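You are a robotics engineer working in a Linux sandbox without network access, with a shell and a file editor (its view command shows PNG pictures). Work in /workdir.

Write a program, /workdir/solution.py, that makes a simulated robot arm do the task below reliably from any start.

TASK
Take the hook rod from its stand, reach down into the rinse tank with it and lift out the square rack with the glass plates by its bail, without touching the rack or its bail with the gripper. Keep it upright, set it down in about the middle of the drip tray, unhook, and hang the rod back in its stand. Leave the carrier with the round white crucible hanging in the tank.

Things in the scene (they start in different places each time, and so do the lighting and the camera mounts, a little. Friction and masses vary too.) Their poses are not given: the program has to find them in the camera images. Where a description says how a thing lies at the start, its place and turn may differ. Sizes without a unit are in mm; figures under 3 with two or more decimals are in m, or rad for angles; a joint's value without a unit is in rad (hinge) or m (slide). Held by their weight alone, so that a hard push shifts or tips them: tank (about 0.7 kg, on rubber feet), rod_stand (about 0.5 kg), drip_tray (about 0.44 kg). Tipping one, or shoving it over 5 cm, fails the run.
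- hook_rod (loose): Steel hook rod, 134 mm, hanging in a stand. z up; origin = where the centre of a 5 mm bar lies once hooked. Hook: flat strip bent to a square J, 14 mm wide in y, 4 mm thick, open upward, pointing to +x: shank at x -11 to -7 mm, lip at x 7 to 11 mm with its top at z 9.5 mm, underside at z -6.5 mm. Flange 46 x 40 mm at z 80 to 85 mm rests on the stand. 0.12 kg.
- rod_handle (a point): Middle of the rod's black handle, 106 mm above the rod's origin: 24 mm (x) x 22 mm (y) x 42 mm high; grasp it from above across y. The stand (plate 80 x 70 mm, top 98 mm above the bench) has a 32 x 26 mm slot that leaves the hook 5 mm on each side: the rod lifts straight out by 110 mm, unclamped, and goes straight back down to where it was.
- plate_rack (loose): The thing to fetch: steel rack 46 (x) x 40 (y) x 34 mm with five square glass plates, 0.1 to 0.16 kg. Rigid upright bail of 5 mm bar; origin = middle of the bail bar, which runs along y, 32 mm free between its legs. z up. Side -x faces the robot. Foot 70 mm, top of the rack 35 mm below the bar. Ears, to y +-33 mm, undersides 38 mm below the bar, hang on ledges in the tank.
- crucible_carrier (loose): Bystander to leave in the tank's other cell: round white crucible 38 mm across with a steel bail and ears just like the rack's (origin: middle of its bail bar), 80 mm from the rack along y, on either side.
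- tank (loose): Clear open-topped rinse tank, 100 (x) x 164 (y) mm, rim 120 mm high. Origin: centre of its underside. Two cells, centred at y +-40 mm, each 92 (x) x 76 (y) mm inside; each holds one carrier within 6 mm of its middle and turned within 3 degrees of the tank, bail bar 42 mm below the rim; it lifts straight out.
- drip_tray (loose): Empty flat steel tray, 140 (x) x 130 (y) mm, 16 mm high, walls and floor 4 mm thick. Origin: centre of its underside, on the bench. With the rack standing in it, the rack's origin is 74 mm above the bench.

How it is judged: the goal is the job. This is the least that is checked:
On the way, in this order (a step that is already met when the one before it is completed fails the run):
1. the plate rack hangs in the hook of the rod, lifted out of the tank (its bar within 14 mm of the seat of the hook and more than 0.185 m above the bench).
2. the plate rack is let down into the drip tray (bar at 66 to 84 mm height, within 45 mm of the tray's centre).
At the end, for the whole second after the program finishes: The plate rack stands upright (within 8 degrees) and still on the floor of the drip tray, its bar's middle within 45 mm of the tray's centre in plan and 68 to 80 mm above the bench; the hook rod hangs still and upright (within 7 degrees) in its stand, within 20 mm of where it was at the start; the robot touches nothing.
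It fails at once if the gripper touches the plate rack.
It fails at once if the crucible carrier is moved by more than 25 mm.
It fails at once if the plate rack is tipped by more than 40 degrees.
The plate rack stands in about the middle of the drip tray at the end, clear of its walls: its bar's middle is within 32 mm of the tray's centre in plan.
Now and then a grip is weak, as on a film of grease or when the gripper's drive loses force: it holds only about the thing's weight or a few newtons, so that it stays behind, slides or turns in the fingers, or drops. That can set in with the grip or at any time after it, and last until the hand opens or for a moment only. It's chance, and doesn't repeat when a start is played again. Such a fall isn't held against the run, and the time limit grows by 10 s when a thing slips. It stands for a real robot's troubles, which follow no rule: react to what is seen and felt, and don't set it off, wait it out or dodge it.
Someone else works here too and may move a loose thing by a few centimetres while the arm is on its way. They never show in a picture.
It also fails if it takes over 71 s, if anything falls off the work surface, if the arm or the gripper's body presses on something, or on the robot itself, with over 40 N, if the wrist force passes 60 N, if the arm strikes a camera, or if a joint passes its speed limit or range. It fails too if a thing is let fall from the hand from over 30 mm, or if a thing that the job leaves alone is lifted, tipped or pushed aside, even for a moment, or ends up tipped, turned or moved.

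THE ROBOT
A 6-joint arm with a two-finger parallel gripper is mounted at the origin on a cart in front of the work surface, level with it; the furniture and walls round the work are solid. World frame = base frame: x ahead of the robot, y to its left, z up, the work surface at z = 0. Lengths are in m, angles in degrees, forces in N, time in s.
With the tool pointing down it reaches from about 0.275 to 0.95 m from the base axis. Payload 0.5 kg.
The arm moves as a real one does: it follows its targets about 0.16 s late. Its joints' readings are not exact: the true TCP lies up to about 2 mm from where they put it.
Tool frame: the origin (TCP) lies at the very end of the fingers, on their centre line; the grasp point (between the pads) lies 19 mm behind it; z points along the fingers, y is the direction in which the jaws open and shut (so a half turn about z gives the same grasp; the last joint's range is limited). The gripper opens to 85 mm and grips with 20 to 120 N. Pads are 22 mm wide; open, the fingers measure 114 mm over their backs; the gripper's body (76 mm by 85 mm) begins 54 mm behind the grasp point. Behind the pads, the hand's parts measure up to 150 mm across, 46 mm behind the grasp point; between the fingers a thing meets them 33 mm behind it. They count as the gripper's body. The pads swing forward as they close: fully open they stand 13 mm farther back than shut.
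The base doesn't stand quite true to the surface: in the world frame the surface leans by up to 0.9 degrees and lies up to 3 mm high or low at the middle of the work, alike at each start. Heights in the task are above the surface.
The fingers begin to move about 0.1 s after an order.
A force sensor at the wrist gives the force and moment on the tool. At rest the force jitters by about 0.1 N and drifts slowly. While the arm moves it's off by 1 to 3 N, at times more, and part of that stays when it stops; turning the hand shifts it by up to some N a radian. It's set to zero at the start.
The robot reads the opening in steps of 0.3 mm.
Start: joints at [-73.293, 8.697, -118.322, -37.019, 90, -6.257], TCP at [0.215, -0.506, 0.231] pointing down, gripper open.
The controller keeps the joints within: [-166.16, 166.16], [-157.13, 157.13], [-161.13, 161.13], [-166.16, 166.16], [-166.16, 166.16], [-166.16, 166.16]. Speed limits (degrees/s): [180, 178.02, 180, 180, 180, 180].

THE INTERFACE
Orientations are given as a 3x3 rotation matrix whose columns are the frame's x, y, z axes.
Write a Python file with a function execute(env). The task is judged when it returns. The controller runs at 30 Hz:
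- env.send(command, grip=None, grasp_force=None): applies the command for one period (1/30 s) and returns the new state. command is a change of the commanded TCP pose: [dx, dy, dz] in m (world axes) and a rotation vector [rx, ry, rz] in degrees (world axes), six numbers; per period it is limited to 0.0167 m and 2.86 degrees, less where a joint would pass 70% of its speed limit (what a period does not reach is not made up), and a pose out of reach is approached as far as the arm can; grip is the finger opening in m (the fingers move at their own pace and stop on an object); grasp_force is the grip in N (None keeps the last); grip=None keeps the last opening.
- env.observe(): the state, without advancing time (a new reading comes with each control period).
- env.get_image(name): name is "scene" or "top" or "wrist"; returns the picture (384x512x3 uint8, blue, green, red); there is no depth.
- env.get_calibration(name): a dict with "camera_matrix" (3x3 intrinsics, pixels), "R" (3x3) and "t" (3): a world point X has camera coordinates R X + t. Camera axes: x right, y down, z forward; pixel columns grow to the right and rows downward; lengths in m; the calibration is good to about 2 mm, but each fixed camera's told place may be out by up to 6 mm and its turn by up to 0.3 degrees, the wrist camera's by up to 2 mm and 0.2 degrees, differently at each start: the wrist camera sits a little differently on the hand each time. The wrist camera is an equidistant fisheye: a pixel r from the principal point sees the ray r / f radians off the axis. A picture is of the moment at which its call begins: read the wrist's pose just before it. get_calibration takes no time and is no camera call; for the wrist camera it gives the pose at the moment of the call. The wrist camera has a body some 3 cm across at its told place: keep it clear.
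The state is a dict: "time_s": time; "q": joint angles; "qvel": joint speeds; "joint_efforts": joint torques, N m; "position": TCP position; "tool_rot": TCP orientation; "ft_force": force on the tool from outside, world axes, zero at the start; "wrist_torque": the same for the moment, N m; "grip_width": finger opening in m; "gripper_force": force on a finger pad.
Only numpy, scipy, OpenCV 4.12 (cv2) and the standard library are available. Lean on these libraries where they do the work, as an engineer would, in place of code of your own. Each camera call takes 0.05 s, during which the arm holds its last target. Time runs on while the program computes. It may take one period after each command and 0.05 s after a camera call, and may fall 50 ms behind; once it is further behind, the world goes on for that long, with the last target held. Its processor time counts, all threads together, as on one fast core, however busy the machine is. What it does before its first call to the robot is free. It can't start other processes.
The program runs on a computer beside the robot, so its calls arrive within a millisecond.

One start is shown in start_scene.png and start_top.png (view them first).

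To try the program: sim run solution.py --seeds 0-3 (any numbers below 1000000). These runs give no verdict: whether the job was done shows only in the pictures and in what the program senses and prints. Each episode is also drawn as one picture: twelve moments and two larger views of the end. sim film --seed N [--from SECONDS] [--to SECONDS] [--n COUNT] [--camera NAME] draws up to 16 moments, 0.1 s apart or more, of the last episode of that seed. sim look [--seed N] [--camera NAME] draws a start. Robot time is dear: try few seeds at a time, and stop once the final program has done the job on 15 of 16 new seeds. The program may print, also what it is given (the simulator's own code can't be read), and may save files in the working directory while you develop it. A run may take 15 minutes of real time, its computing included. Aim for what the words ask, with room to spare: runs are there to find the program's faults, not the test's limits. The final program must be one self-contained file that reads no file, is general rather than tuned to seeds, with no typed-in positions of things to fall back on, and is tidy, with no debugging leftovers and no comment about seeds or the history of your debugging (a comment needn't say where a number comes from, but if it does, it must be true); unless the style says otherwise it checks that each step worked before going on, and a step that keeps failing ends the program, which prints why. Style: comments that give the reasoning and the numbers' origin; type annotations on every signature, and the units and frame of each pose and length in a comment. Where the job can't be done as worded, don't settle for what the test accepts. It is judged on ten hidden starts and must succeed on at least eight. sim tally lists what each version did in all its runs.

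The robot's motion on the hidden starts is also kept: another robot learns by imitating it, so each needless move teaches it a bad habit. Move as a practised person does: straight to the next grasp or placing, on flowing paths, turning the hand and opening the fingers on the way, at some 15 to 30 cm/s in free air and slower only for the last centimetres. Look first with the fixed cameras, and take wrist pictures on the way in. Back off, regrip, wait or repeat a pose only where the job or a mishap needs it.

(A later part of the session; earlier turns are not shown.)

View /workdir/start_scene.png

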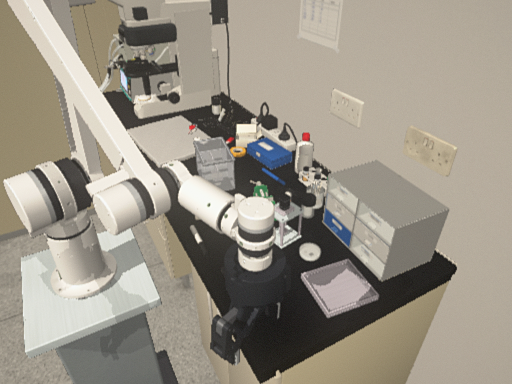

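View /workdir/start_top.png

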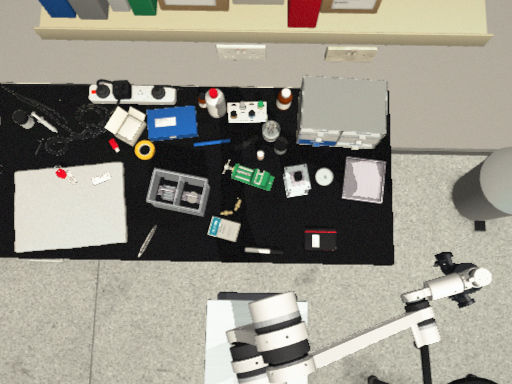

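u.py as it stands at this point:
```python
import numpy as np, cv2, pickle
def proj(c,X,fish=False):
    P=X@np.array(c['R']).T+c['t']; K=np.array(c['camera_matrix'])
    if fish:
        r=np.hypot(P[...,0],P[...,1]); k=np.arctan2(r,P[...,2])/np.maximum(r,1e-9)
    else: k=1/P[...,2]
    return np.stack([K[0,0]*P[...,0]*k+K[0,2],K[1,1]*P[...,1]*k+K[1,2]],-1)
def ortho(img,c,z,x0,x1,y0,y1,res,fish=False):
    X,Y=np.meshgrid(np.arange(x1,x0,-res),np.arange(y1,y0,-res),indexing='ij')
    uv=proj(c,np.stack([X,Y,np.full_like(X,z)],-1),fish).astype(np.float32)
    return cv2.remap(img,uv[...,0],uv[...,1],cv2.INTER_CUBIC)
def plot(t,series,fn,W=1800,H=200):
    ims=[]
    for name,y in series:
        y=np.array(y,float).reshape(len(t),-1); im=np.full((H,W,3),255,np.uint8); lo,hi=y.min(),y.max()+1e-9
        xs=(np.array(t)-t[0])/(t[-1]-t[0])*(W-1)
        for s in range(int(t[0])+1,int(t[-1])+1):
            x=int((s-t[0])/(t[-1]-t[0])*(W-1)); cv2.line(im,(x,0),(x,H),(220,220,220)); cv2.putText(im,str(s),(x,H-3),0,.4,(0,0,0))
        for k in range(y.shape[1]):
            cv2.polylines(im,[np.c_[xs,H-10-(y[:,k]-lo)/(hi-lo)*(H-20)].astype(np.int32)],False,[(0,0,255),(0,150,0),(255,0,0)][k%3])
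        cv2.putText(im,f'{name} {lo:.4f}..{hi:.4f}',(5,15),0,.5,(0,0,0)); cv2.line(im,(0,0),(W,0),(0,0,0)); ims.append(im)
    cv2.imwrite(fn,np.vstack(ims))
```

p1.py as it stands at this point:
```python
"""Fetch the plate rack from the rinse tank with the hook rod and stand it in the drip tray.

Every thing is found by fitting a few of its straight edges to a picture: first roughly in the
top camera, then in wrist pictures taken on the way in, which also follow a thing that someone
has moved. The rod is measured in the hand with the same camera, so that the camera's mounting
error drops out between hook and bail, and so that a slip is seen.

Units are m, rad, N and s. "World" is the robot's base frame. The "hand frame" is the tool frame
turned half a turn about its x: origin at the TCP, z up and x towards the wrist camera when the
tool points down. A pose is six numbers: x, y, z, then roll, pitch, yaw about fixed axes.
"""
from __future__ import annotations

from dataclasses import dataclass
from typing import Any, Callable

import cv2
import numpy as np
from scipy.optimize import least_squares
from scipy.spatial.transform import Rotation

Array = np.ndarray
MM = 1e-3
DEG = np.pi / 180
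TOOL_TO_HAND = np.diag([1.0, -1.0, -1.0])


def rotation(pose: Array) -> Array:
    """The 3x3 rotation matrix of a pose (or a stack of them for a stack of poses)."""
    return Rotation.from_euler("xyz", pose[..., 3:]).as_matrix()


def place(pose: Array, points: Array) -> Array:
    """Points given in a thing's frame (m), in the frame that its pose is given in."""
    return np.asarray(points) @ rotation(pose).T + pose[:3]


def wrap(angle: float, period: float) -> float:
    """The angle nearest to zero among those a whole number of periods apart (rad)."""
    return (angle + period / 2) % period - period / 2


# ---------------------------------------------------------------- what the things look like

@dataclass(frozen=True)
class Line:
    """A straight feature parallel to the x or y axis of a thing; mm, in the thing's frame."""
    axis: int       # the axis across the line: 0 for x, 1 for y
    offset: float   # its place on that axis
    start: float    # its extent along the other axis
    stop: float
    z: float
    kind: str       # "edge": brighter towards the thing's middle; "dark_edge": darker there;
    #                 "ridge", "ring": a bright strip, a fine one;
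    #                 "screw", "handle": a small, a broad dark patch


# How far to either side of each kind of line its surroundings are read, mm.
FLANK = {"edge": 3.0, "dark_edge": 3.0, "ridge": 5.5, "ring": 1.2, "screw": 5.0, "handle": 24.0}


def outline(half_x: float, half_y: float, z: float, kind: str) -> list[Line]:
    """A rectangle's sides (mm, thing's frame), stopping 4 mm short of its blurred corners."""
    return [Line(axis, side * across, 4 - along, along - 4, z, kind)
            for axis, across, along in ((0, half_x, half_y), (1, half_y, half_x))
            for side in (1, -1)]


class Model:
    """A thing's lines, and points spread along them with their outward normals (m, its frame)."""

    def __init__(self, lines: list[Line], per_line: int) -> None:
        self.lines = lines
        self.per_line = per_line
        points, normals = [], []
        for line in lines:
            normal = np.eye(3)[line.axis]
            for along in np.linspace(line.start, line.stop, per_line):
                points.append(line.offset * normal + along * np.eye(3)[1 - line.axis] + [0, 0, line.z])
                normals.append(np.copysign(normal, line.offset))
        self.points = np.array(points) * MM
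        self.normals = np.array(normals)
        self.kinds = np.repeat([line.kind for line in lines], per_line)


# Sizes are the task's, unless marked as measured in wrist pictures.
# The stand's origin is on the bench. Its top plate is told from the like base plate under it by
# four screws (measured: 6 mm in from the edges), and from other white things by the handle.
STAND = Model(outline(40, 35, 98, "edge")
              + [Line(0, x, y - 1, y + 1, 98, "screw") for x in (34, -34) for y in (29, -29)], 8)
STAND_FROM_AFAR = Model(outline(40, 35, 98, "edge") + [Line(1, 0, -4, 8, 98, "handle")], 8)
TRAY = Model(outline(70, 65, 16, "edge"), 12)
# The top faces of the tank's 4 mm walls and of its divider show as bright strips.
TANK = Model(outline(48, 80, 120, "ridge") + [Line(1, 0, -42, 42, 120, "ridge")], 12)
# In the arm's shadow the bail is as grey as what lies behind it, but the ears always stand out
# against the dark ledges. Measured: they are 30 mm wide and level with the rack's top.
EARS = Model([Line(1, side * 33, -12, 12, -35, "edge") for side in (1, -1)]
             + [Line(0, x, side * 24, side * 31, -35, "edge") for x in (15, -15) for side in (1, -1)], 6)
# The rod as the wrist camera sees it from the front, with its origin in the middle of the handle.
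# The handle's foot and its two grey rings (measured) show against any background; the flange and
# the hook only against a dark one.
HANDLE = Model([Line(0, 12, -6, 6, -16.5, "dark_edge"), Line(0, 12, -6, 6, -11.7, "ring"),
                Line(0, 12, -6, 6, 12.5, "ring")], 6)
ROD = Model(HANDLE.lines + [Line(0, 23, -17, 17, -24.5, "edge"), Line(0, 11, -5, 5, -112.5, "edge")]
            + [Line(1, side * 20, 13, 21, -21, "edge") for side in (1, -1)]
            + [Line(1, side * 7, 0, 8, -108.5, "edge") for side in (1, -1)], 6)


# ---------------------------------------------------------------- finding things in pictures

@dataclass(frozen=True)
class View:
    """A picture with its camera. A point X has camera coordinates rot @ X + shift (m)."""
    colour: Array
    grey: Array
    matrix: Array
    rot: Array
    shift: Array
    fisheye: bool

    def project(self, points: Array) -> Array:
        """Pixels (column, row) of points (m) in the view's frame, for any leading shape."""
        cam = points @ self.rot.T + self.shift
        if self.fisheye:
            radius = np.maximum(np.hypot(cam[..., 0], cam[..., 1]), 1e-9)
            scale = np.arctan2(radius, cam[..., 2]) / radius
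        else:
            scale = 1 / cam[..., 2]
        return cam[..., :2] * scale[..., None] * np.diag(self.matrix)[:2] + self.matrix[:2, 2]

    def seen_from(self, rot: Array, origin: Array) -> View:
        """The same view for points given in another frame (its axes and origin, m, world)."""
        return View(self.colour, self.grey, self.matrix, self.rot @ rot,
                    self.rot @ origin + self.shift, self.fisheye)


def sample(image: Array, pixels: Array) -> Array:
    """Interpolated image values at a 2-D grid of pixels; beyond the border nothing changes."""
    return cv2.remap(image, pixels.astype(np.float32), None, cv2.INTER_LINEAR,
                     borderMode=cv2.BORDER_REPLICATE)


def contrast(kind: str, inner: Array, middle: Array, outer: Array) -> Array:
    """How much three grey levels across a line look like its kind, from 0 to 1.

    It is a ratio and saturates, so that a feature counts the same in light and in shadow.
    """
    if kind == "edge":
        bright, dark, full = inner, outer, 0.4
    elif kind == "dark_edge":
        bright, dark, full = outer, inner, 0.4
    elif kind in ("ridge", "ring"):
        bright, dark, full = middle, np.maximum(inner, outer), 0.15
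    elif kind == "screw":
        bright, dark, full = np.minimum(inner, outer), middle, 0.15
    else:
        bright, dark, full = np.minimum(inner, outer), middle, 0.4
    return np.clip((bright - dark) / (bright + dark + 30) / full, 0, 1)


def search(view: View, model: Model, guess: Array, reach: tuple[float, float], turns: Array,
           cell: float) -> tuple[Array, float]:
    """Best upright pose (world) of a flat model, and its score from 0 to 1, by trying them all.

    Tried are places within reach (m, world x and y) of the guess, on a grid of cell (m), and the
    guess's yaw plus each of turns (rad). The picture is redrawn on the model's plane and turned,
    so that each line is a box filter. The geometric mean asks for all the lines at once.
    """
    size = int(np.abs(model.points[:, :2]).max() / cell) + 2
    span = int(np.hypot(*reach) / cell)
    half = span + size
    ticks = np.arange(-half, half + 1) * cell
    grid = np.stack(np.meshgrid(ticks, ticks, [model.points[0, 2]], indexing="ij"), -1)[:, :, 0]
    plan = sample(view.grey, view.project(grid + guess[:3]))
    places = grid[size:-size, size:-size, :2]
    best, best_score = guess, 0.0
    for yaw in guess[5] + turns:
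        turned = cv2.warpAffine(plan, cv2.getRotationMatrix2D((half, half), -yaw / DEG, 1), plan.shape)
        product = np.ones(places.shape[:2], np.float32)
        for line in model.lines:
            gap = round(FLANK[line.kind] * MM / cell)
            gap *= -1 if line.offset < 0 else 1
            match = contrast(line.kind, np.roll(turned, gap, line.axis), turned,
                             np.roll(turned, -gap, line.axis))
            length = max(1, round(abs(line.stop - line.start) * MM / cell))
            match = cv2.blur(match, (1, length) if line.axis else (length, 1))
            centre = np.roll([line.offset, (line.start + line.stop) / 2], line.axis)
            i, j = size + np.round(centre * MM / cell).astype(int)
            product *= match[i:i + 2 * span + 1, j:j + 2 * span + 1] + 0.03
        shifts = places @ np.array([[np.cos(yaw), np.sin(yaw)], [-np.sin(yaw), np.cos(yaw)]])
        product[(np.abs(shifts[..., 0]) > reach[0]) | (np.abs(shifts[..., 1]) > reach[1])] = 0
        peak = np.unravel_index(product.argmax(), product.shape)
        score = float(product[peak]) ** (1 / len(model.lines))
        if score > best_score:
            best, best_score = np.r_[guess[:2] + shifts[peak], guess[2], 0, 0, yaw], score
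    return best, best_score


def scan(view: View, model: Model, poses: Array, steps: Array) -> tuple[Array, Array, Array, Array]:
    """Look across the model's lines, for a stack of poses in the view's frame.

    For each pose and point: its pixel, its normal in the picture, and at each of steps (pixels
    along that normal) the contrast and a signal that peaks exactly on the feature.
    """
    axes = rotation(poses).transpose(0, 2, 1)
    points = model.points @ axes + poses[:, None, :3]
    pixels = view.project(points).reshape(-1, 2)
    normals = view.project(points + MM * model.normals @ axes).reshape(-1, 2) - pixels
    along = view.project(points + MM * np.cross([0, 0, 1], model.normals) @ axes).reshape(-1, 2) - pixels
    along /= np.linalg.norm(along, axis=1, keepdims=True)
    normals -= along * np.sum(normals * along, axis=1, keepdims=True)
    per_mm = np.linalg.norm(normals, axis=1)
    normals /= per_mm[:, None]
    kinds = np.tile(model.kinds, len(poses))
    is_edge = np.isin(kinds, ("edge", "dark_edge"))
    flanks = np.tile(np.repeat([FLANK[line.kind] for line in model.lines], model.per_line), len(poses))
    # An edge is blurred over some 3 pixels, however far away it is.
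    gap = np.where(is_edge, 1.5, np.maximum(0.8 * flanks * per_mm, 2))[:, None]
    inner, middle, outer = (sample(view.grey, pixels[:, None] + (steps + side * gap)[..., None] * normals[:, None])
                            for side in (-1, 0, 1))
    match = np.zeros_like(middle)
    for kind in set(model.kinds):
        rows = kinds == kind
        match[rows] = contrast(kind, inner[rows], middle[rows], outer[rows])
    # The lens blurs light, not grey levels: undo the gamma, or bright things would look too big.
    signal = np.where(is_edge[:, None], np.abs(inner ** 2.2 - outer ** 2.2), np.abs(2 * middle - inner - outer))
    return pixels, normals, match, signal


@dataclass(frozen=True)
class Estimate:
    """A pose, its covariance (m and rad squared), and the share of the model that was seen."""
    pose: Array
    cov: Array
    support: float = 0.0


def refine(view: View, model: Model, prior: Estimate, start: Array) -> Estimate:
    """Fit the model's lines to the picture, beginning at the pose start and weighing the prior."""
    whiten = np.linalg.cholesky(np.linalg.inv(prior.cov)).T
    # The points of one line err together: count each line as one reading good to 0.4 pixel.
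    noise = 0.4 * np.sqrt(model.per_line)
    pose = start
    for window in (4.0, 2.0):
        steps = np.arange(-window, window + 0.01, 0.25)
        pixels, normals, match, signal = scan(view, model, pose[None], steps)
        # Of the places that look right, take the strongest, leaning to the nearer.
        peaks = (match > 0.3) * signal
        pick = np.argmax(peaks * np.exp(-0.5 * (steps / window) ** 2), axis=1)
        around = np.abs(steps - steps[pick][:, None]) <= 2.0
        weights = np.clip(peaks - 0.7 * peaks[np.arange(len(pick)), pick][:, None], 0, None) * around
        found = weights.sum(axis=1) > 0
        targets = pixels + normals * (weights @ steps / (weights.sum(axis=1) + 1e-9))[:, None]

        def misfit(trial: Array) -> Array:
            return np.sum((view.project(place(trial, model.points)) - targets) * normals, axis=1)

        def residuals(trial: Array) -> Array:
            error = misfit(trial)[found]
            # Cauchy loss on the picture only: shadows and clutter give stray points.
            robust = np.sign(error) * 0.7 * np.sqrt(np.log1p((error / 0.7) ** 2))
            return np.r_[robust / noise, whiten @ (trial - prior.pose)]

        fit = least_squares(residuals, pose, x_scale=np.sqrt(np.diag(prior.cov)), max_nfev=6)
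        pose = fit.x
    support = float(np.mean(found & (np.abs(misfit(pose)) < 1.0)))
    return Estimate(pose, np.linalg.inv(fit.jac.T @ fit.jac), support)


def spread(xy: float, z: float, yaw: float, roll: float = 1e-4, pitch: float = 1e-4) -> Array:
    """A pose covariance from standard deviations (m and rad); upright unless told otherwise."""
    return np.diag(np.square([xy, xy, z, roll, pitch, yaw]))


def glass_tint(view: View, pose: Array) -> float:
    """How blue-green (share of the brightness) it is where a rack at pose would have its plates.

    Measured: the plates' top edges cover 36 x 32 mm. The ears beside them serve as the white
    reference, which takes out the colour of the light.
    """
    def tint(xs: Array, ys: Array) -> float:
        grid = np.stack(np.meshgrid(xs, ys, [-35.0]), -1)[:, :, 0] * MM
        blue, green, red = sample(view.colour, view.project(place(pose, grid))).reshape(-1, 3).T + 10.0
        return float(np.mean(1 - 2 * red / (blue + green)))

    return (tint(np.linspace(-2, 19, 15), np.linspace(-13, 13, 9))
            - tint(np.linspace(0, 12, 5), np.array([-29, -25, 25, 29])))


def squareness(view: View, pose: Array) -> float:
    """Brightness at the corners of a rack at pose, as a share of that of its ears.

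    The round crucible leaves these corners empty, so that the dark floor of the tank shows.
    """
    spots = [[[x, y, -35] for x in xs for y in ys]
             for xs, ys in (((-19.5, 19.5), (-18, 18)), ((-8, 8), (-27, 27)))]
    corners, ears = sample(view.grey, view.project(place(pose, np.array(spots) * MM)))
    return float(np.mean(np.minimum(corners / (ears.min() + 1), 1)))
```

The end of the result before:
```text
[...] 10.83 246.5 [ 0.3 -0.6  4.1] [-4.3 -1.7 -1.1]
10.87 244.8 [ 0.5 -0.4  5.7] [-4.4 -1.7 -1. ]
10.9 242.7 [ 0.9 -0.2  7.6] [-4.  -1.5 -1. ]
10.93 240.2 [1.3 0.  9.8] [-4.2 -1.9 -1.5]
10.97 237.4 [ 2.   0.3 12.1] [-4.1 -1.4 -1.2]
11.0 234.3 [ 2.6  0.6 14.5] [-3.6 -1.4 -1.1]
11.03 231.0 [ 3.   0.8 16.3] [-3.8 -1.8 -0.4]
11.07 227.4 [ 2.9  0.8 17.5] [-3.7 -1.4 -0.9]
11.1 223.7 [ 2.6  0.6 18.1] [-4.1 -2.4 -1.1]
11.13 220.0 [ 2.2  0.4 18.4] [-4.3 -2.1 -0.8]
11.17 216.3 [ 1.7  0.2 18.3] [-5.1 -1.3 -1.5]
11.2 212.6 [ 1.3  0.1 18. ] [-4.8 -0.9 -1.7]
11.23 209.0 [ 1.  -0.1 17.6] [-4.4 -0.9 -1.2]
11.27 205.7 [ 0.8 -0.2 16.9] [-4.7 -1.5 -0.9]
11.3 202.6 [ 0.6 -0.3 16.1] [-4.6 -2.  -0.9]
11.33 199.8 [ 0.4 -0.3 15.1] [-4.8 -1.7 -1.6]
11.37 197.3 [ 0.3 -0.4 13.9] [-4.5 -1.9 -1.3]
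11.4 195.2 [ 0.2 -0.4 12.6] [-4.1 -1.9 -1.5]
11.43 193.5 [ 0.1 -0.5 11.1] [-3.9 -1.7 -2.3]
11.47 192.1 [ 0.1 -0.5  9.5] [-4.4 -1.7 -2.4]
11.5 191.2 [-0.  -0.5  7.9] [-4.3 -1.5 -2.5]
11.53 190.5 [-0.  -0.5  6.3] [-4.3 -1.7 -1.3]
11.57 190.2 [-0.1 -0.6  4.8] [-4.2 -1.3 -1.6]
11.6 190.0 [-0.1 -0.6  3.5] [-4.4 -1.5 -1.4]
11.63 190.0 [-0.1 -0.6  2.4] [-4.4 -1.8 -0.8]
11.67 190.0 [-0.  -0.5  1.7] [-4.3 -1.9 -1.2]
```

```bash
cd /workdir; python3 - <<'E'
s=open('p1.py').read()
s=s.replace('side * 20, 13, 21','side * 19.7, 13, 21')
s=s[:s.index('def squareness')]+'''def rack_likeness(view: View, pose: Array) -> float:
    """About 1 if the carrier at pose is the rack, about 0 if it is the crucible.

    The rack's side plates reach into the corners beside the ears, which the round crucible
    leaves as dark as the ledge further out; and only glass is tinted (by some 0.03).
    """
    spots = [[[x, side * y, -35] for x in (-20, 20) for side in (1, -1)] for y in (18, 27)]
    corners, ledges = sample(view.grey, view.project(place(pose, np.array(spots) * MM)))
    return float(contrast("edge", corners, corners, ledges).mean()) + 10 * glass_tint(view, pose)
'''
open('p1.py','w').write(s)
E
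cat > p2.py <<'E'


class Failure(Exception):
    """A step cannot be done; the message says why."""


class Mishap(Exception):
    """Something went wrong that another try may put right."""


class Slip(Mishap):
    """The rod has moved in the fingers."""


class Loss(Mishap):
    """The rod is no longer between the fingers."""


class Tracked:
    """A thing that stands on the bench, with its pose (world) kept up from picture to picture."""

    def __init__(self, name: str, model: Model, model_from_afar: Model, top: View) -> None:
        self.name = name
        self.model = model
        self.model_from_afar = model_from_afar
        self.seen_at = -np.inf      # when the wrist camera last saw it, s
        self.find_from_afar(top)

    @property
    def pose(self) -> Array:
        return self.estimate.pose

    def find_from_afar(self, top: View) -> None:
        """Search the top picture over the part of the bench that the arm works on."""
        pose, score = search(top, self.model_from_afar, WORK_MIDDLE, WORK_REACH,
                             np.arange(-90, 90, 5) * DEG, 3 * MM)
        print("afar", self.name, np.round(pose[[0, 1, 5]], 3), round(score, 2))  # DBG
        if score < 0.35:
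            raise Failure(f"the {self.name} is not to be seen in the top picture")
        # The bench may lie 3 mm off and lean by 0.9 degrees, which is 5 mm more at its ends.
        self.estimate = Estimate(pose, spread(15 * MM, 5 * MM, 5 * DEG))

    def update(self, view: View, now: float) -> bool:
        """Correct the pose with a wrist picture taken at now (s); False if it does not show."""
        # From one arm pose to the next the readings' error changes by a millimetre or two.
        prior = Estimate(self.pose, self.estimate.cov + spread(2 * MM, 0.5 * MM, 1 * DEG, 0, 0))
        fit = refine(view, self.model, prior, self.pose) if np.isfinite(self.seen_at) else prior
        if fit.support < 0.7:
            # It is partly hidden, seen for the first time, or has been moved by some centimetres.
            start, _ = search(view, self.model, self.pose, (0.07, 0.07), np.arange(-24, 25, 4) * DEG, 2 * MM)
            loose = spread(15 * MM, np.sqrt(prior.cov[2, 2]), 5 * DEG)
            other = refine(view, self.model, Estimate(start, loose), start)
            if other.support > max(fit.support + 0.15, 0.6):
                fit = other
        log(self.name, now, fit)  # DBG
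        if fit.support < 0.5:
            return False
        self.estimate, self.seen_at = fit, now
        return True


# ---------------------------------------------------------------- moving the arm

PERIOD = 1 / 30
LAG = 0.16
# Where things can be (m, world): the bench within easy reach in front of the robot.
WORK_MIDDLE = np.array([0.52, 0, 0, 0, 0, 0])
WORK_REACH = (0.22, 0.5)


class Glide:
    """Some coordinates that run straight to a goal, which may change at any time, and ease in."""

    def __init__(self, value: Array, speed: float, accel: float) -> None:
        self.value = np.array(value, float)
        self.goal = self.value.copy()
        self.velocity = np.zeros_like(self.value)
        self.speed = speed      # limits, in the coordinates' unit per s and per s squared
        self.accel = accel

    def advance(self, dt: float) -> None:
        """Move on by dt (s): brake at 70% of the limit, and close the last bit at 12 per s."""
        gap = self.goal - self.value
        distance = np.linalg.norm(gap)
        brake = 0.7 * self.accel
        speed = min(self.speed, np.sqrt(2 * brake * distance + (brake / 12) ** 2) - brake / 12)
        change = gap * speed / max(distance, 1e-9) - self.velocity
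        self.velocity += change * min(1.0, self.accel * dt / max(np.linalg.norm(change), 1e-9))
        self.value += self.velocity * dt


class Arm:
    """Drives the hand frame (world) in plan, in height and in turn, each on its own Glide."""

    def __init__(self, env: Any) -> None:
        self.env = env
        self.state = env.observe()
        self.sent = self.pose()         # the pose that the controller has been given so far
        self.clock = self.now           # the time up to which the glides have been advanced
        self.plan = Glide(self.sent[:2], 0.28, 0.7)
        self.height = Glide(self.sent[2:3], 0.2, 0.7)
        self.turn = Glide(self.sent[3:], 50 * DEG, 150 * DEG)
        self.opening: float | None = None       # m
        self.grip_force = GRIP_FORCE
        self.forces = [self.state["ft_force"]]  # one reading a period, N, world

    @property
    def now(self) -> float:
        return self.state["time_s"]

    def pose(self) -> Array:
        """The measured pose of the hand frame (world)."""
        angles = Rotation.from_matrix(self.state["tool_rot"] @ TOOL_TO_HAND).as_euler("xyz")
        return np.r_[self.state["position"], angles]

    def command(self) -> Array:
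        """The pose of the hand frame (world) that the glides have reached; the arm trails it."""
        return np.r_[self.plan.value, self.height.value, self.turn.value]

    def aim(self, goal: Array) -> None:
        """Set the pose (world) that the hand frame is to go to."""
        self.plan.goal, self.height.goal, self.turn.goal = goal[:2], goal[2:3], goal[3:]

    def halt(self) -> None:
        """Stay where the arm is, taking back the lead that the command has over it."""
        pose = self.pose()
        for glide, value in ((self.plan, pose[:2]), (self.height, pose[2:3]), (self.turn, pose[3:])):
            glide.value, glide.goal, glide.velocity = value.copy(), value.copy(), np.zeros_like(value)

    def step(self, lead: float = 0.0) -> None:
        """Send one period's motion.

        A picture holds the arm for 0.05 s. To keep the pace even, half of that is sent ahead
        (lead, s) and the rest made up afterwards; longer delays are not made up.
        """
        due = self.env.observe()["time_s"] + PERIOD + lead
        dt = float(np.clip(due - self.clock, 0.0, 1.75 * PERIOD))
        self.clock = due
        for glide in (self.plan, self.height, self.turn):
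            glide.advance(dt / 2)
            glide.advance(dt / 2)
        change = self.command() - self.sent
        # Stay just inside the controller's limits per period, so that nothing sent is lost.
        change /= max(1.0, np.linalg.norm(change[:3]) / 0.0165, np.linalg.norm(change[3:]) / (2.8 * DEG))
        turn = Rotation.from_matrix(rotation(self.sent + change) @ rotation(self.sent).T)
        self.sent = self.sent + change
        self.state = self.env.send(np.r_[change[:3], turn.as_rotvec(degrees=True)],
                                   self.opening, self.grip_force)
        self.forces.append(self.state["ft_force"])

    def push(self) -> Array:
        """How far the wrist force (N, world) has changed of late; its offset wanders too much."""
        return np.mean(self.forces[-2:], axis=0) - np.median(self.forces[-24:], axis=0)

    def picture(self, camera: str) -> View:
        """Take a picture; the view's frame is the world."""
        calibration = self.env.get_calibration(camera)
        colour = self.env.get_image(camera)
        grey = cv2.cvtColor(colour, cv2.COLOR_BGR2GRAY).astype(np.float32)
        return View(colour, grey, *(np.array(calibration[key]) for key in ("camera_matrix", "R", "t")),
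                    camera == "wrist")


# ---------------------------------------------------------------- the job

GRIP_FORCE = 60.0
FIRM_FORCE = 120.0
OPENING = 50 * MM       # 14 mm to spare on each side of the handle
HOOK = np.array([0, 0, -106 * MM])      # the hook's seat, from the middle of the handle
# The handle's middle is held this far above the TCP: deep, yet with 7 mm left over the flange.
HOLD = 14 * MM
# Heights (m) above the bench, all from the task's sizes.
HANDLE_IN_STAND = 0.124     # plate 98 - flange's underside 80 + 106
STAND_TOP = 0.098
RIM = 0.120
BAR_IN_TANK = 0.078
BAR_IN_TRAY = 0.074
FOOT = 0.070                # of the rack, below its bar
# The hook passes under the bar with its seat between 12 mm (the lip clears the bar) and 28.5 mm
# (it meets the rack's top) below it; take the middle. It rises and sinks 22 mm behind the bar,
# where the lip has 8.5 mm of room to the bar and the shank at least 7 mm to the tank's wall.
UNDER = 20 * MM
ON_RACK = 28.5 * MM
BEHIND = 22 * MM
# Speeds, m/s.
FREE = 0.2
NEAR = 0.12
CLOSE = 0.05
CREEP = 0.02
TRIES = 3


def log(name, now, e):  # DBG
    print(f"  {now:5.2f} {name:6s} {np.round(e.pose[:3] * 1e3, 1)} {np.round(e.pose[3:] / DEG, 1)} {e.support:.2f}")  # DBG


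def moved(pose: Array, x: float = 0.0, z: float = 0.0) -> Array:
    """A pose shifted along its own x and z (m)."""
    return np.r_[place(pose, [x, 0, z]), pose[3:]]


class Job:
    """The steps of the task. They steer the hook's seat while the rod is held, else the TCP."""

    def __init__(self, env: Any) -> None:
        self.arm = Arm(env)
        top = self.arm.picture("top")
        self.stand = Tracked("stand", STAND, STAND_FROM_AFAR, top)
        self.tank = Tracked("tank", TANK, TANK, top)
        self.tray = Tracked("tray", TRAY, TRAY, top)
        self.rod: Estimate | None = None    # the handle's middle in the hand frame, while held
        self.view = top                     # the latest picture
        self.looked_at = -np.inf
        # For the cells at +y and -y: the evidence that the rack is there, and where the
        # carrier's bar is in the tank's frame. Kept so, it follows a tank that is moved.
        self.votes = np.zeros(2)
        self.bars = np.array([[0, side * 0.04, BAR_IN_TANK, 0, 0, 0] for side in (1, -1)])
        self.bar_seen_at = np.full(2, -np.inf)
        self.tank.estimate = refine(top, TANK, Estimate(self.tank.pose, spread(15 * MM, 1 * MM, 5 * DEG)),
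                                    self.tank.pose)
        self.tank.estimate = Estimate(self.tank.pose, spread(15 * MM, 5 * MM, 5 * DEG))
        self.look_into_cells(top)

    # ------------------------------------------------------------ sensing

    def bar(self) -> Array:
        """Pose (world) of the rack's bar while it hangs in the tank."""
        local = self.bars[self.votes.argmax()]
        return np.r_[place(self.tank.pose, local[:3]), self.tank.pose[3:] + local[3:]]

    def look_into_cells(self, view: View) -> None:
        """Find the carrier in each cell by its ears, and weigh up which of them is the rack."""
        local = view.seen_from(rotation(self.tank.pose), self.tank.pose[:3])
        for cell, side in enumerate((1, -1)):
            middle = np.array([0, side * 0.04, BAR_IN_TANK, 0, 0, 0])
            pose, _ = search(local, EARS, middle, (7 * MM, 7 * MM), np.zeros(1), 1 * MM)
            if view.fisheye:
                fit = refine(local, EARS, Estimate(np.r_[pose[:3], 0, 0, 0], spread(3 * MM, 1 * MM, 2 * DEG)), pose)
                pose = fit.pose
                log(f"cell{cell}", self.arm.now, fit)  # DBG
                if fit.support >= 0.7:
                    self.bars[cell], self.bar_seen_at[cell] = pose, self.arm.now
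            self.votes[cell] += rack_likeness(local, pose)
        print("     votes", np.round(self.votes, 2))  # DBG

    def look_at_tank(self, view: View) -> bool:
        """Follow the tank and its carriers; True if the rack's bar was fixed just now."""
        if not self.tank.update(view, self.arm.now):
            return False
        if np.linalg.norm(self.arm.pose()[:2] - self.tank.pose[:2]) < 0.13:
            self.look_into_cells(view)
        return self.bar_seen_at[self.votes.argmax()] == self.arm.now

    def hand_view(self) -> View:
        """The latest wrist picture, for points in the hand frame as it then was."""
        return self.view.seen_from(rotation(self.view_pose), self.view_pose[:3])

    def check_rod(self) -> None:
        """Measure the rod in the hand, and raise Slip if it has moved there."""
        view, before = self.hand_view(), self.rod
        match = scan(view, HANDLE, before.pose[None], np.array([-0.5, 0, 0.5]))[2]
        if match.max(axis=1).mean() > 0.7:
            prior = Estimate(before.pose, before.cov + spread(0.1 * MM, 0.2 * MM, 0, 0, 0.1 * DEG))
            fit = refine(view, ROD, prior, before.pose)
            if fit.support >= 0.75:
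                self.rod = fit
                log("rod", self.arm.now, fit)  # DBG
            return
        # The pads keep it from moving in y and from rolling; it can slide down and tip.
        poses = np.array([before.pose + [0, 0, -slide * MM, 0, tip * DEG, 0]
                          for slide in np.arange(-8, 36, 1.0) for tip in np.arange(-15, 16, 1.5)])
        score = scan(view, ROD, poses, np.array([-0.5, 0.5]))[2].max(axis=1).reshape(len(poses), -1)
        start = poses[np.argmax(score.mean(axis=1) + score[:, :len(HANDLE.points)].mean(axis=1))]
        cov = np.diag(np.square([1.5 * MM, 0.3 * MM, 5 * MM, 0.1 * DEG, 3 * DEG, 0.1 * DEG]))
        self.rod = refine(view, ROD, Estimate(start, cov), start)
        log("ROD?", self.arm.now, self.rod)  # DBG
        shift = place(self.rod.pose, HOOK) - place(before.pose, HOOK)
        if np.linalg.norm(shift) > 2 * MM:
            self.arm.grip_force = FIRM_FORCE
            raise Slip(f"the rod slipped in the fingers by {np.linalg.norm(shift) / MM:.0f} mm")

    def tick(self, every: float = 0.4) -> bool:
        """Let one period pass; True if a wrist picture was due (one in every s) and was taken."""
        arm = self.arm
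        due = arm.now - self.looked_at >= every
        arm.step(0.025 if due else 0.0)
        if self.rod is not None and arm.state["grip_width"] < 15 * MM:
            self.rod = None
            raise Loss("the rod slid out of the fingers")
        if due:
            self.view_pose, self.looked_at = arm.pose(), arm.now
            self.view = arm.picture("wrist")
            if self.rod is not None:
                self.check_rod()
        return due

    # ------------------------------------------------------------ moving

    def tip(self, hand: Array) -> Array:
        """The steered point (m, world) for a pose of the hand."""
        return hand[:3] if self.rod is None else place(hand, place(self.rod.pose, HOOK))

    def aim(self, goal: Array, speed: float) -> Array:
        """Head for an upright pose (world) of the steered point, rising or sinking at speed (m/s).

        Returns what the command still lacks (m, world). A rod that has tipped in the fingers is
        righted by tipping the hand the other way.
        """
        hand = np.array([0, 0, 0, 0, 0, goal[5]])
        if self.rod is not None and abs(self.rod.pose[4]) > 2 * DEG:
            hand[4] = -self.rod.pose[4]
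        hand[:3] = goal[:3] - self.tip(hand)
        self.arm.aim(hand)
        self.arm.height.speed = speed
        return goal[:3] - self.tip(self.arm.command())

    def guard(self) -> None:
        """Stop at a contact: moving alone shifts the force reading by up to some 3 N."""
        push = np.linalg.norm(self.arm.push())
        if push > 6.0:
            self.arm.halt()
            raise Mishap(f"the hand met something with {push:.0f} N")

    def go(self, goal: Array, speed: float, within: float, every: float = 0.4) -> None:
        """Move among things until the command is within (m) of goal; the next move blends in."""
        while np.linalg.norm(self.aim(goal, speed)) > within:
            self.tick(every)
            self.guard()

    def rise(self, start: Array, clear: float, cruise: float) -> None:
        """Go straight up over start (world) for the height cruise, and return on passing clear (m).

        The first centimetre is slow: a sudden start makes the arm stray 4 mm sideways.
        """
        goal = np.r_[start[:2], cruise, start[3:]]
        while (height := self.tip(self.arm.command())[2]) < clear:
            self.aim(goal, min(FREE, 0.03 + 3 * max(0.0, height - start[2])))
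            self.tick(0.25)

    def dock(self, thing: Tracked, goal: Callable[[], Array], look: Callable[[View], bool],
             clear: float, cruise: float, speed: Callable[[float], float], within: float) -> None:
        """Travel to goal() (world) and come straight down on it, correcting it with look on the way.

        The steered point travels at the height cruise above the thing's base (m) and curves down
        to clear, below which it goes only when lined up by a fresh picture. If the thing is moved
        later than that, the hand rises before it follows. speed gives the speed (m/s) for the
        height still to go (m); the move ends within (m) of the goal.
        """
        arm = self.arm
        fixed_at, waiting_since = -np.inf, None
        lane = goal()
        gap = self.aim(lane, FREE)
        # Spread the turn over the way instead of doing it all at the outset.
        duration = max(0.5, np.linalg.norm(gap[:2]) / arm.plan.speed)
        arm.turn.speed = np.clip(abs(lane[5] - arm.command()[5]) / duration, 15 * DEG, 80 * DEG)
        lane = np.r_[self.tip(arm.command()), 0, 0, arm.command()[5]]
        while True:
            target, here, base = goal(), self.tip(arm.command()), thing.pose[2]
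            distance = np.linalg.norm(target[:2] - here[:2])
            low = here[2] < base + clear - 5 * MM and np.linalg.norm(thing.pose[:2] - here[:2]) < 0.11
            lined_up = (distance < (8 if low else 4) * MM and arm.now - fixed_at < (np.inf if low else 0.7)
                        and abs(target[5] - arm.command()[5]) < (8 if low else 3) * DEG)
            if lined_up or not low:
                lane = target
            height = target[2] if lined_up else base + min(cruise, clear + 1.5 * distance)
            gap = self.aim(np.r_[lane[:2], height, lane[3:]], speed(here[2] - target[2]) if lined_up else FREE)
            if lined_up and np.linalg.norm(gap) < within:
                return
            if self.tick(0.25 if distance < 0.2 else 0.5) and distance < 0.2 and look(self.view):
                fixed_at = arm.now
            if low:
                self.guard()
            if lined_up or distance > 0.02:
                waiting_since = None
            elif waiting_since is None:
                waiting_since = arm.now
            elif arm.now - waiting_since > 1.5:
                thing.find_from_afar(arm.picture("top"))
                thing.seen_at = -np.inf
                raise Mishap(f"the wrist camera does not show the {thing.name} where it was")

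    def settle(self) -> None:
        """Let the arm catch up with its command."""
        end = self.arm.now + 3 * LAG
        while self.arm.now < end and np.linalg.norm(self.arm.pose()[:3] - self.arm.command()[:3]) > 2.2 * MM:
            self.tick(np.inf)

    def touch_down(self, goal: Array) -> None:
        """Creep down until the rod stands on something, at most 4 mm past goal (world)."""
        while np.linalg.norm(self.aim(moved(goal, z=-4 * MM), CREEP)) > 0.5 * MM:
            self.tick(np.inf)
            if self.arm.push()[2] > 1.5:
                print("touch", self.arm.now, self.tip(self.arm.pose()) - goal[:3])  # DBG
                self.arm.halt()
                return

    def open_hand(self) -> None:
        """Let go of the rod."""
        self.rod = None
        self.arm.opening = OPENING
        end = self.arm.now + 1.0
        while self.arm.state["grip_width"] < 30 * MM and self.arm.now < end:
            self.tick(np.inf)

    def close_hand(self, handle: Array) -> None:
        """Grip the handle, whose middle is at the point handle (m, world), and see how it lies."""
        arm = self.arm
        arm.opening, arm.grip_force = 0.0, GRIP_FORCE
        widths = [arm.state["grip_width"]]
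        while len(widths) < 30 and not (widths[-1] < 27 * MM and len(widths) > 3 and np.ptp(widths[-3:]) < 0.5 * MM):
            self.tick(np.inf)
            widths.append(arm.state["grip_width"])
        if abs(widths[-1] - 22 * MM) > 3 * MM:
            self.open_hand()
            raise Mishap(f"the fingers closed to {widths[-1] / MM:.0f} mm, not on the 22 mm handle")
        hand = arm.pose()
        x, _, z = (handle - hand[:3]) @ rotation(hand)
        guess = np.array([x, 0, z, 0, 0, 0])
        self.tick(0.0)
        cov = np.diag(np.square([2 * MM, 1 * MM, 1 * MM, 0.2 * DEG, 1 * DEG, 0.3 * DEG]))
        self.rod = refine(self.hand_view(), HANDLE, Estimate(guess, cov), guess)
        log("grip", arm.now, self.rod)  # DBG

    # ------------------------------------------------------------ the steps

    def look_at_stand(self, view: View) -> bool:
        return self.stand.update(view, self.arm.now)

    def take_rod(self) -> None:
        """Grip the handle and draw the rod out of its stand."""
        self.arm.opening = OPENING
        # The fingertips pass 15 mm over the handle, whose top is 145 mm high.
        self.dock(self.stand, lambda: moved(self.stand.pose, z=HANDLE_IN_STAND - HOLD), self.look_at_stand,
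                  0.160, 0.220, lambda left: min(FREE, CLOSE + 2 * left), 1 * MM)
        self.settle()
        self.close_hand(moved(self.stand.pose, z=HANDLE_IN_STAND)[:3])
        start = np.r_[self.tip(self.arm.command()), self.stand.pose[3:]]
        self.rise(start, self.stand.pose[2] + STAND_TOP + 0.02, self.stand.pose[2] + RIM + 0.045)

    def hook_rack(self) -> None:
        """Go down behind the bail, pass under its bar and lift the rack out of the tank."""
        self.dock(self.tank, lambda: moved(self.bar(), -BEHIND, -UNDER), self.look_at_tank,
                  RIM + 0.02, RIM + 0.045, lambda left: min(0.16, CLOSE + 1.5 * left), 3 * MM)
        bar = self.bar()
        self.go(moved(bar, z=-UNDER), CLOSE, 1.5 * MM)
        self.go(moved(bar, z=6 * MM), CLOSE, 3 * MM, 0.2)
        clear = self.tank.pose[2] + RIM + FOOT + 0.015
        self.rise(bar, clear, clear + 0.02)
        tint = glass_tint(self.hand_view(), np.r_[place(self.rod.pose, HOOK), 0, 0, 0])
        print("tint in hook", self.arm.now, tint)  # DBG

    def set_rack_down(self) -> None:
        """Carry the rack to the tray, stand it in the middle and take the hook out of the bail."""
        def spot() -> Array:
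            # Any turn fits the tray; the stand's saves turning again afterwards.
            return np.r_[self.tray.pose[:2], self.tray.pose[2] + BAR_IN_TRAY, self.stand.pose[3:]]

        self.arm.plan.accel = 0.45      # swings the hanging rack by under 3 degrees
        self.dock(self.tray, spot, lambda view: self.tray.update(view, self.arm.now),
                  BAR_IN_TRAY + 0.04, RIM + FOOT + 0.035, lambda left: min(0.16, 0.03 + 2 * left), 4 * MM)
        self.arm.plan.accel = 0.7
        bar = spot()
        self.go(moved(bar, z=-UNDER), 0.04, 3 * MM)
        self.go(moved(bar, -BEHIND - 3 * MM, -UNDER), CLOSE, 3 * MM)
        self.rise(moved(bar, -BEHIND - 3 * MM, -UNDER), bar[2] + 0.03, self.stand.pose[2] + STAND_TOP + 0.045)
        print("tint in tray", self.arm.now, glass_tint(self.view, bar))  # DBG

    def hang_rod(self) -> None:
        """Lower the rod through the slot until its flange rests, let go and lift the hand off."""
        def seat() -> Array:
            return moved(self.stand.pose, z=HANDLE_IN_STAND + HOOK[2])

        def speed(left: float) -> float:
            # Slow while the hook enters the slot, 86 mm above its place, and again at the end.
            return min(NEAR, CLOSE + 3 * abs(left - 0.088), CREEP + 3 * max(0.0, left - 4 * MM))

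        self.dock(self.stand, seat, self.look_at_stand, STAND_TOP + 0.02, STAND_TOP + 0.045, speed, 5 * MM)
        self.touch_down(seat())
        self.open_hand()
        start = self.arm.command()
        self.go(np.r_[start[:2], self.stand.pose[2] + 0.175, 0, 0, start[5]], FREE, 2 * MM)

    def run(self) -> None:
        for step in (self.take_rod, self.hook_rack, self.set_rack_down, self.hang_rod):
            print("==", step.__name__, self.arm.now)  # DBG
            step()


def execute(env: Any) -> None:
    """Do the job, or say why it stopped."""
    cv2.setNumThreads(1)
    try:
        Job(env).run()
    except (Failure, Mishap) as reason:
        print(f"Stopped: {reason}.")
E
cat > devtail.py <<'E'


_execute = execute
def execute(env):
    import pickle, os, time, traceback
    rec = {'steps': [], 'pics': []}
    class W:
        def observe(self): return env.observe()
        def get_calibration(self, n): return env.get_calibration(n)
        def send(self, c, grip=None, grasp_force=None):
            s = env.send(*inject(env, rec, c, grip, grasp_force)); rec['steps'].append((np.array(c), grip, s)); return s
        def get_image(self, n):
            s = env.observe(); c = env.get_calibration(n); im = env.get_image(n); rec['pics'].append((n, s, c, im)); return im
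    try: _execute(W())
    except Exception: print(traceback.format_exc())
    name = f"/workdir/d/r{int(time.time())%100000}_{os.getpid()}_{int(rec['pics'][0][3].sum())%1000}.pkl"
    pickle.dump(rec, open(name, 'wb')); print('saved', name)
def inject(env, rec, c, g, f): return c, g, f
E
cat p1.py p2.py > src.py; cat src.py devtail.py > dev.py; sim run dev.py --seeds 1
```

```text
seed 1: ran (19.39 s, 0.47 s of it while the program computed)
  peaks (forces smoothed over 0.04 s; joint_speed as a share of its limit): {'wrist_N': 10.56, 'joint_speed': 0.24}
  printed:
    afar stand [ 0.433 -0.029 -0.349] 0.83
    afar tank [ 0.478  0.245 -0.349] 0.84
    afar tray [ 0.521 -0.226  0.611] 0.97
         votes [-0.28  0.77]
    == take_rod 0.0
       1.94 stand  [437.6 -35.   -2.1] [  0.   -0.  -22.1] 0.95
       2.23 stand  [437.3 -35.   -2.2] [  0.   -0.  -22.3] 0.94
       2.51 stand  [437.1 -35.   -2.6] [  0.   -0.  -22.4] 0.86
       2.79 stand  [436.9 -35.1  -3. ] [  0.   -0.  -22.3] 0.94
       3.08 stand  [436.7 -35.2  -3.3] [  0.   -0.  -22.4] 0.91
       3.36 stand  [436.5 -35.4  -3.3] [  0.   -0.  -22.4] 0.83
       3.64 stand  [436.4 -35.4  -3. ] [  0.   -0.  -22.4] 0.78
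       4.26 grip   [-1.1  0.  12.8] [-0.  -0.6 -0. ] 0.94
    == hook_rack 5.225
       5.66 tank   [483.  238.9  -1.6] [ -0.   -0.  -19.3] 1.00
       5.94 rod    [-1.4  1.7 12.1] [ 0.1 -0.5 -0. ] 0.78
       5.94 tank   [483.1 239.3  -1.7] [  0.   -0.  -19.3] 0.97
       6.22 tank   [483.  239.5  -1.9] [  0.   -0.  -19.4] 0.97
       6.22 cell0  [-0.5 39.9 77.9] [-0.  -0.   0.2] 0.64
       6.22 cell1  [  1.5 -40.   77.5] [-0.  -0.  -0.3] 0.86
         votes [0.07 2.08]
       6.51 tank   [483.  239.6  -1.8] [  0.   -0.  -19.4] 0.92
       6.51 cell0  [-0.4 42.  77.6] [-0.  -0.   0.4] 0.69
       6.51 cell1  [  1.2 -40.2  77.5] [-0.  -0.  -0.7] 1.00
         votes [0.05 3.34]
       6.79 tank   [483.  239.6  -1.9] [  0.   -0.  -19.4] 0.88
       6.79 cell0  [-0.5 38.7 78.2] [ 0. -0.  0.] 0.89
       6.79 cell1  [  1.3 -40.3  77.5] [-0.  -0.  -0.4] 1.00
         votes [0.13 4.63]
       7.08 tank   [483.  239.4  -2.1] [  0.   -0.  -19.4] 0.87
       7.08 cell0  [-0.5 38.8 78.2] [ 0.  -0.   0.1] 0.83
       7.08 cell1  [  1.  -40.4  77.4] [-0.  -0.  -0.3] 1.00
         votes [0.21 5.91]
       7.36 tank   [483.  239.3  -2.2] [  0.   -0.  -19.5] 0.92
       7.36 cell0  [-0.4 39.5 78. ] [ 0.  -0.   0.3] 0.89
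       7.36 cell1  [  1.4 -40.4  77.2] [ 0.  -0.  -0.3] 1.00
         votes [0.24 7.18]
    tint in hook 9.4417 0.03333766902832241
    == set_rack_down 9.4417
      10.82 tray   [ 527.9 -233.    -0.6] [-0.  -0.  34.7] 1.00
      11.11 tray   [ 527.8 -233.3   -0.7] [-0.  -0.  34.8] 1.00
      11.39 tray   [ 527.8 -233.6   -0.8] [-0.  -0.  34.9] 0.81
      11.68 tray   [ 527.6 -233.6   -0.9] [-0.  -0.  34.9] 0.75
      11.96 tray   [ 527.4 -233.7   -1.1] [-0.  -0.  34.9] 0.81
      12.24 tray   [ 527.3 -233.7   -1.3] [-0.  -0.  34.8] 0.77
      12.53 tray   [ 527.2 -233.8   -1.6] [-0.  -0.  34.8] 0.77
    tint in tray 14.1083 0.014758598356648408
    == hang_rod 14.1083
      14.28 stand  [436.  -34.3  -2.8] [  0.   -0.  -22.1] 0.50
      14.56 stand  [436.4 -34.4  -2.7] [  0.   -0.  -22.4] 0.66
      14.84 rod    [-1.5  1.7 11.8] [ 0.1 -0.6 -0. ] 0.87
      14.84 stand  [436.8 -34.7  -2.9] [  0.   -0.  -22.4] 0.88
      15.12 stand  [436.9 -34.9  -3. ] [  0.   -0.  -22.3] 0.64
      15.41 stand  [436.7 -35.   -3. ] [  0.   -0.  -22.5] 0.70
      15.69 stand  [436.7 -35.2  -3.1] [  0.   -0.  -22.5] 0.67
      15.97 stand  [436.7 -35.2  -3.1] [  0.   -0.  -22.4] 0.64
      16.26 stand  [436.6 -35.3  -3. ] [  0.   -0.  -22.5] 0.67
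      16.54 stand  [436.5 -35.4  -2.9] [  0.   -0.  -22.4] 0.52
    saved /workdir/d/r24320_1316_141.pkl
seed 1 drawn, picture: /workdir/pics/film_11_1.png
1 run
```

View /workdir/pics/film_11_1.png

```bash
cd /workdir; cat > pl.py <<'E'
from u import *
import sys,glob
r=pickle.load(open(glob.glob(f'd/r*{sys.argv[1]}*.pkl')[0],'rb')); S=r['steps']
t=np.array([s['time_s'] for *_,s in S]); G=lambda k:np.array([s[k] for *_,s in S])
P=G('position'); C=np.cumsum([c[:3] for c,*_ in S],0)+r['pics'][0][1]['position']
V=np.gradient(P,t,axis=0)
lag=np.stack([np.interp(t-.14,t,C[:,k]) for k in range(3)],1)
plot(t,[('z',P[:,2]),('v',V),('speed',np.linalg.norm(V,axis=1)),('errxy',np.clip((P-lag)[:,:2],-.005,.005)),('f',G('ft_force')),('w',np.clip(G('grip_width'),0,.05)),('gf',G('gripper_force'))],'d/m.png')
E
python3 pl.py 24320
```

View /workdir/d/m.png

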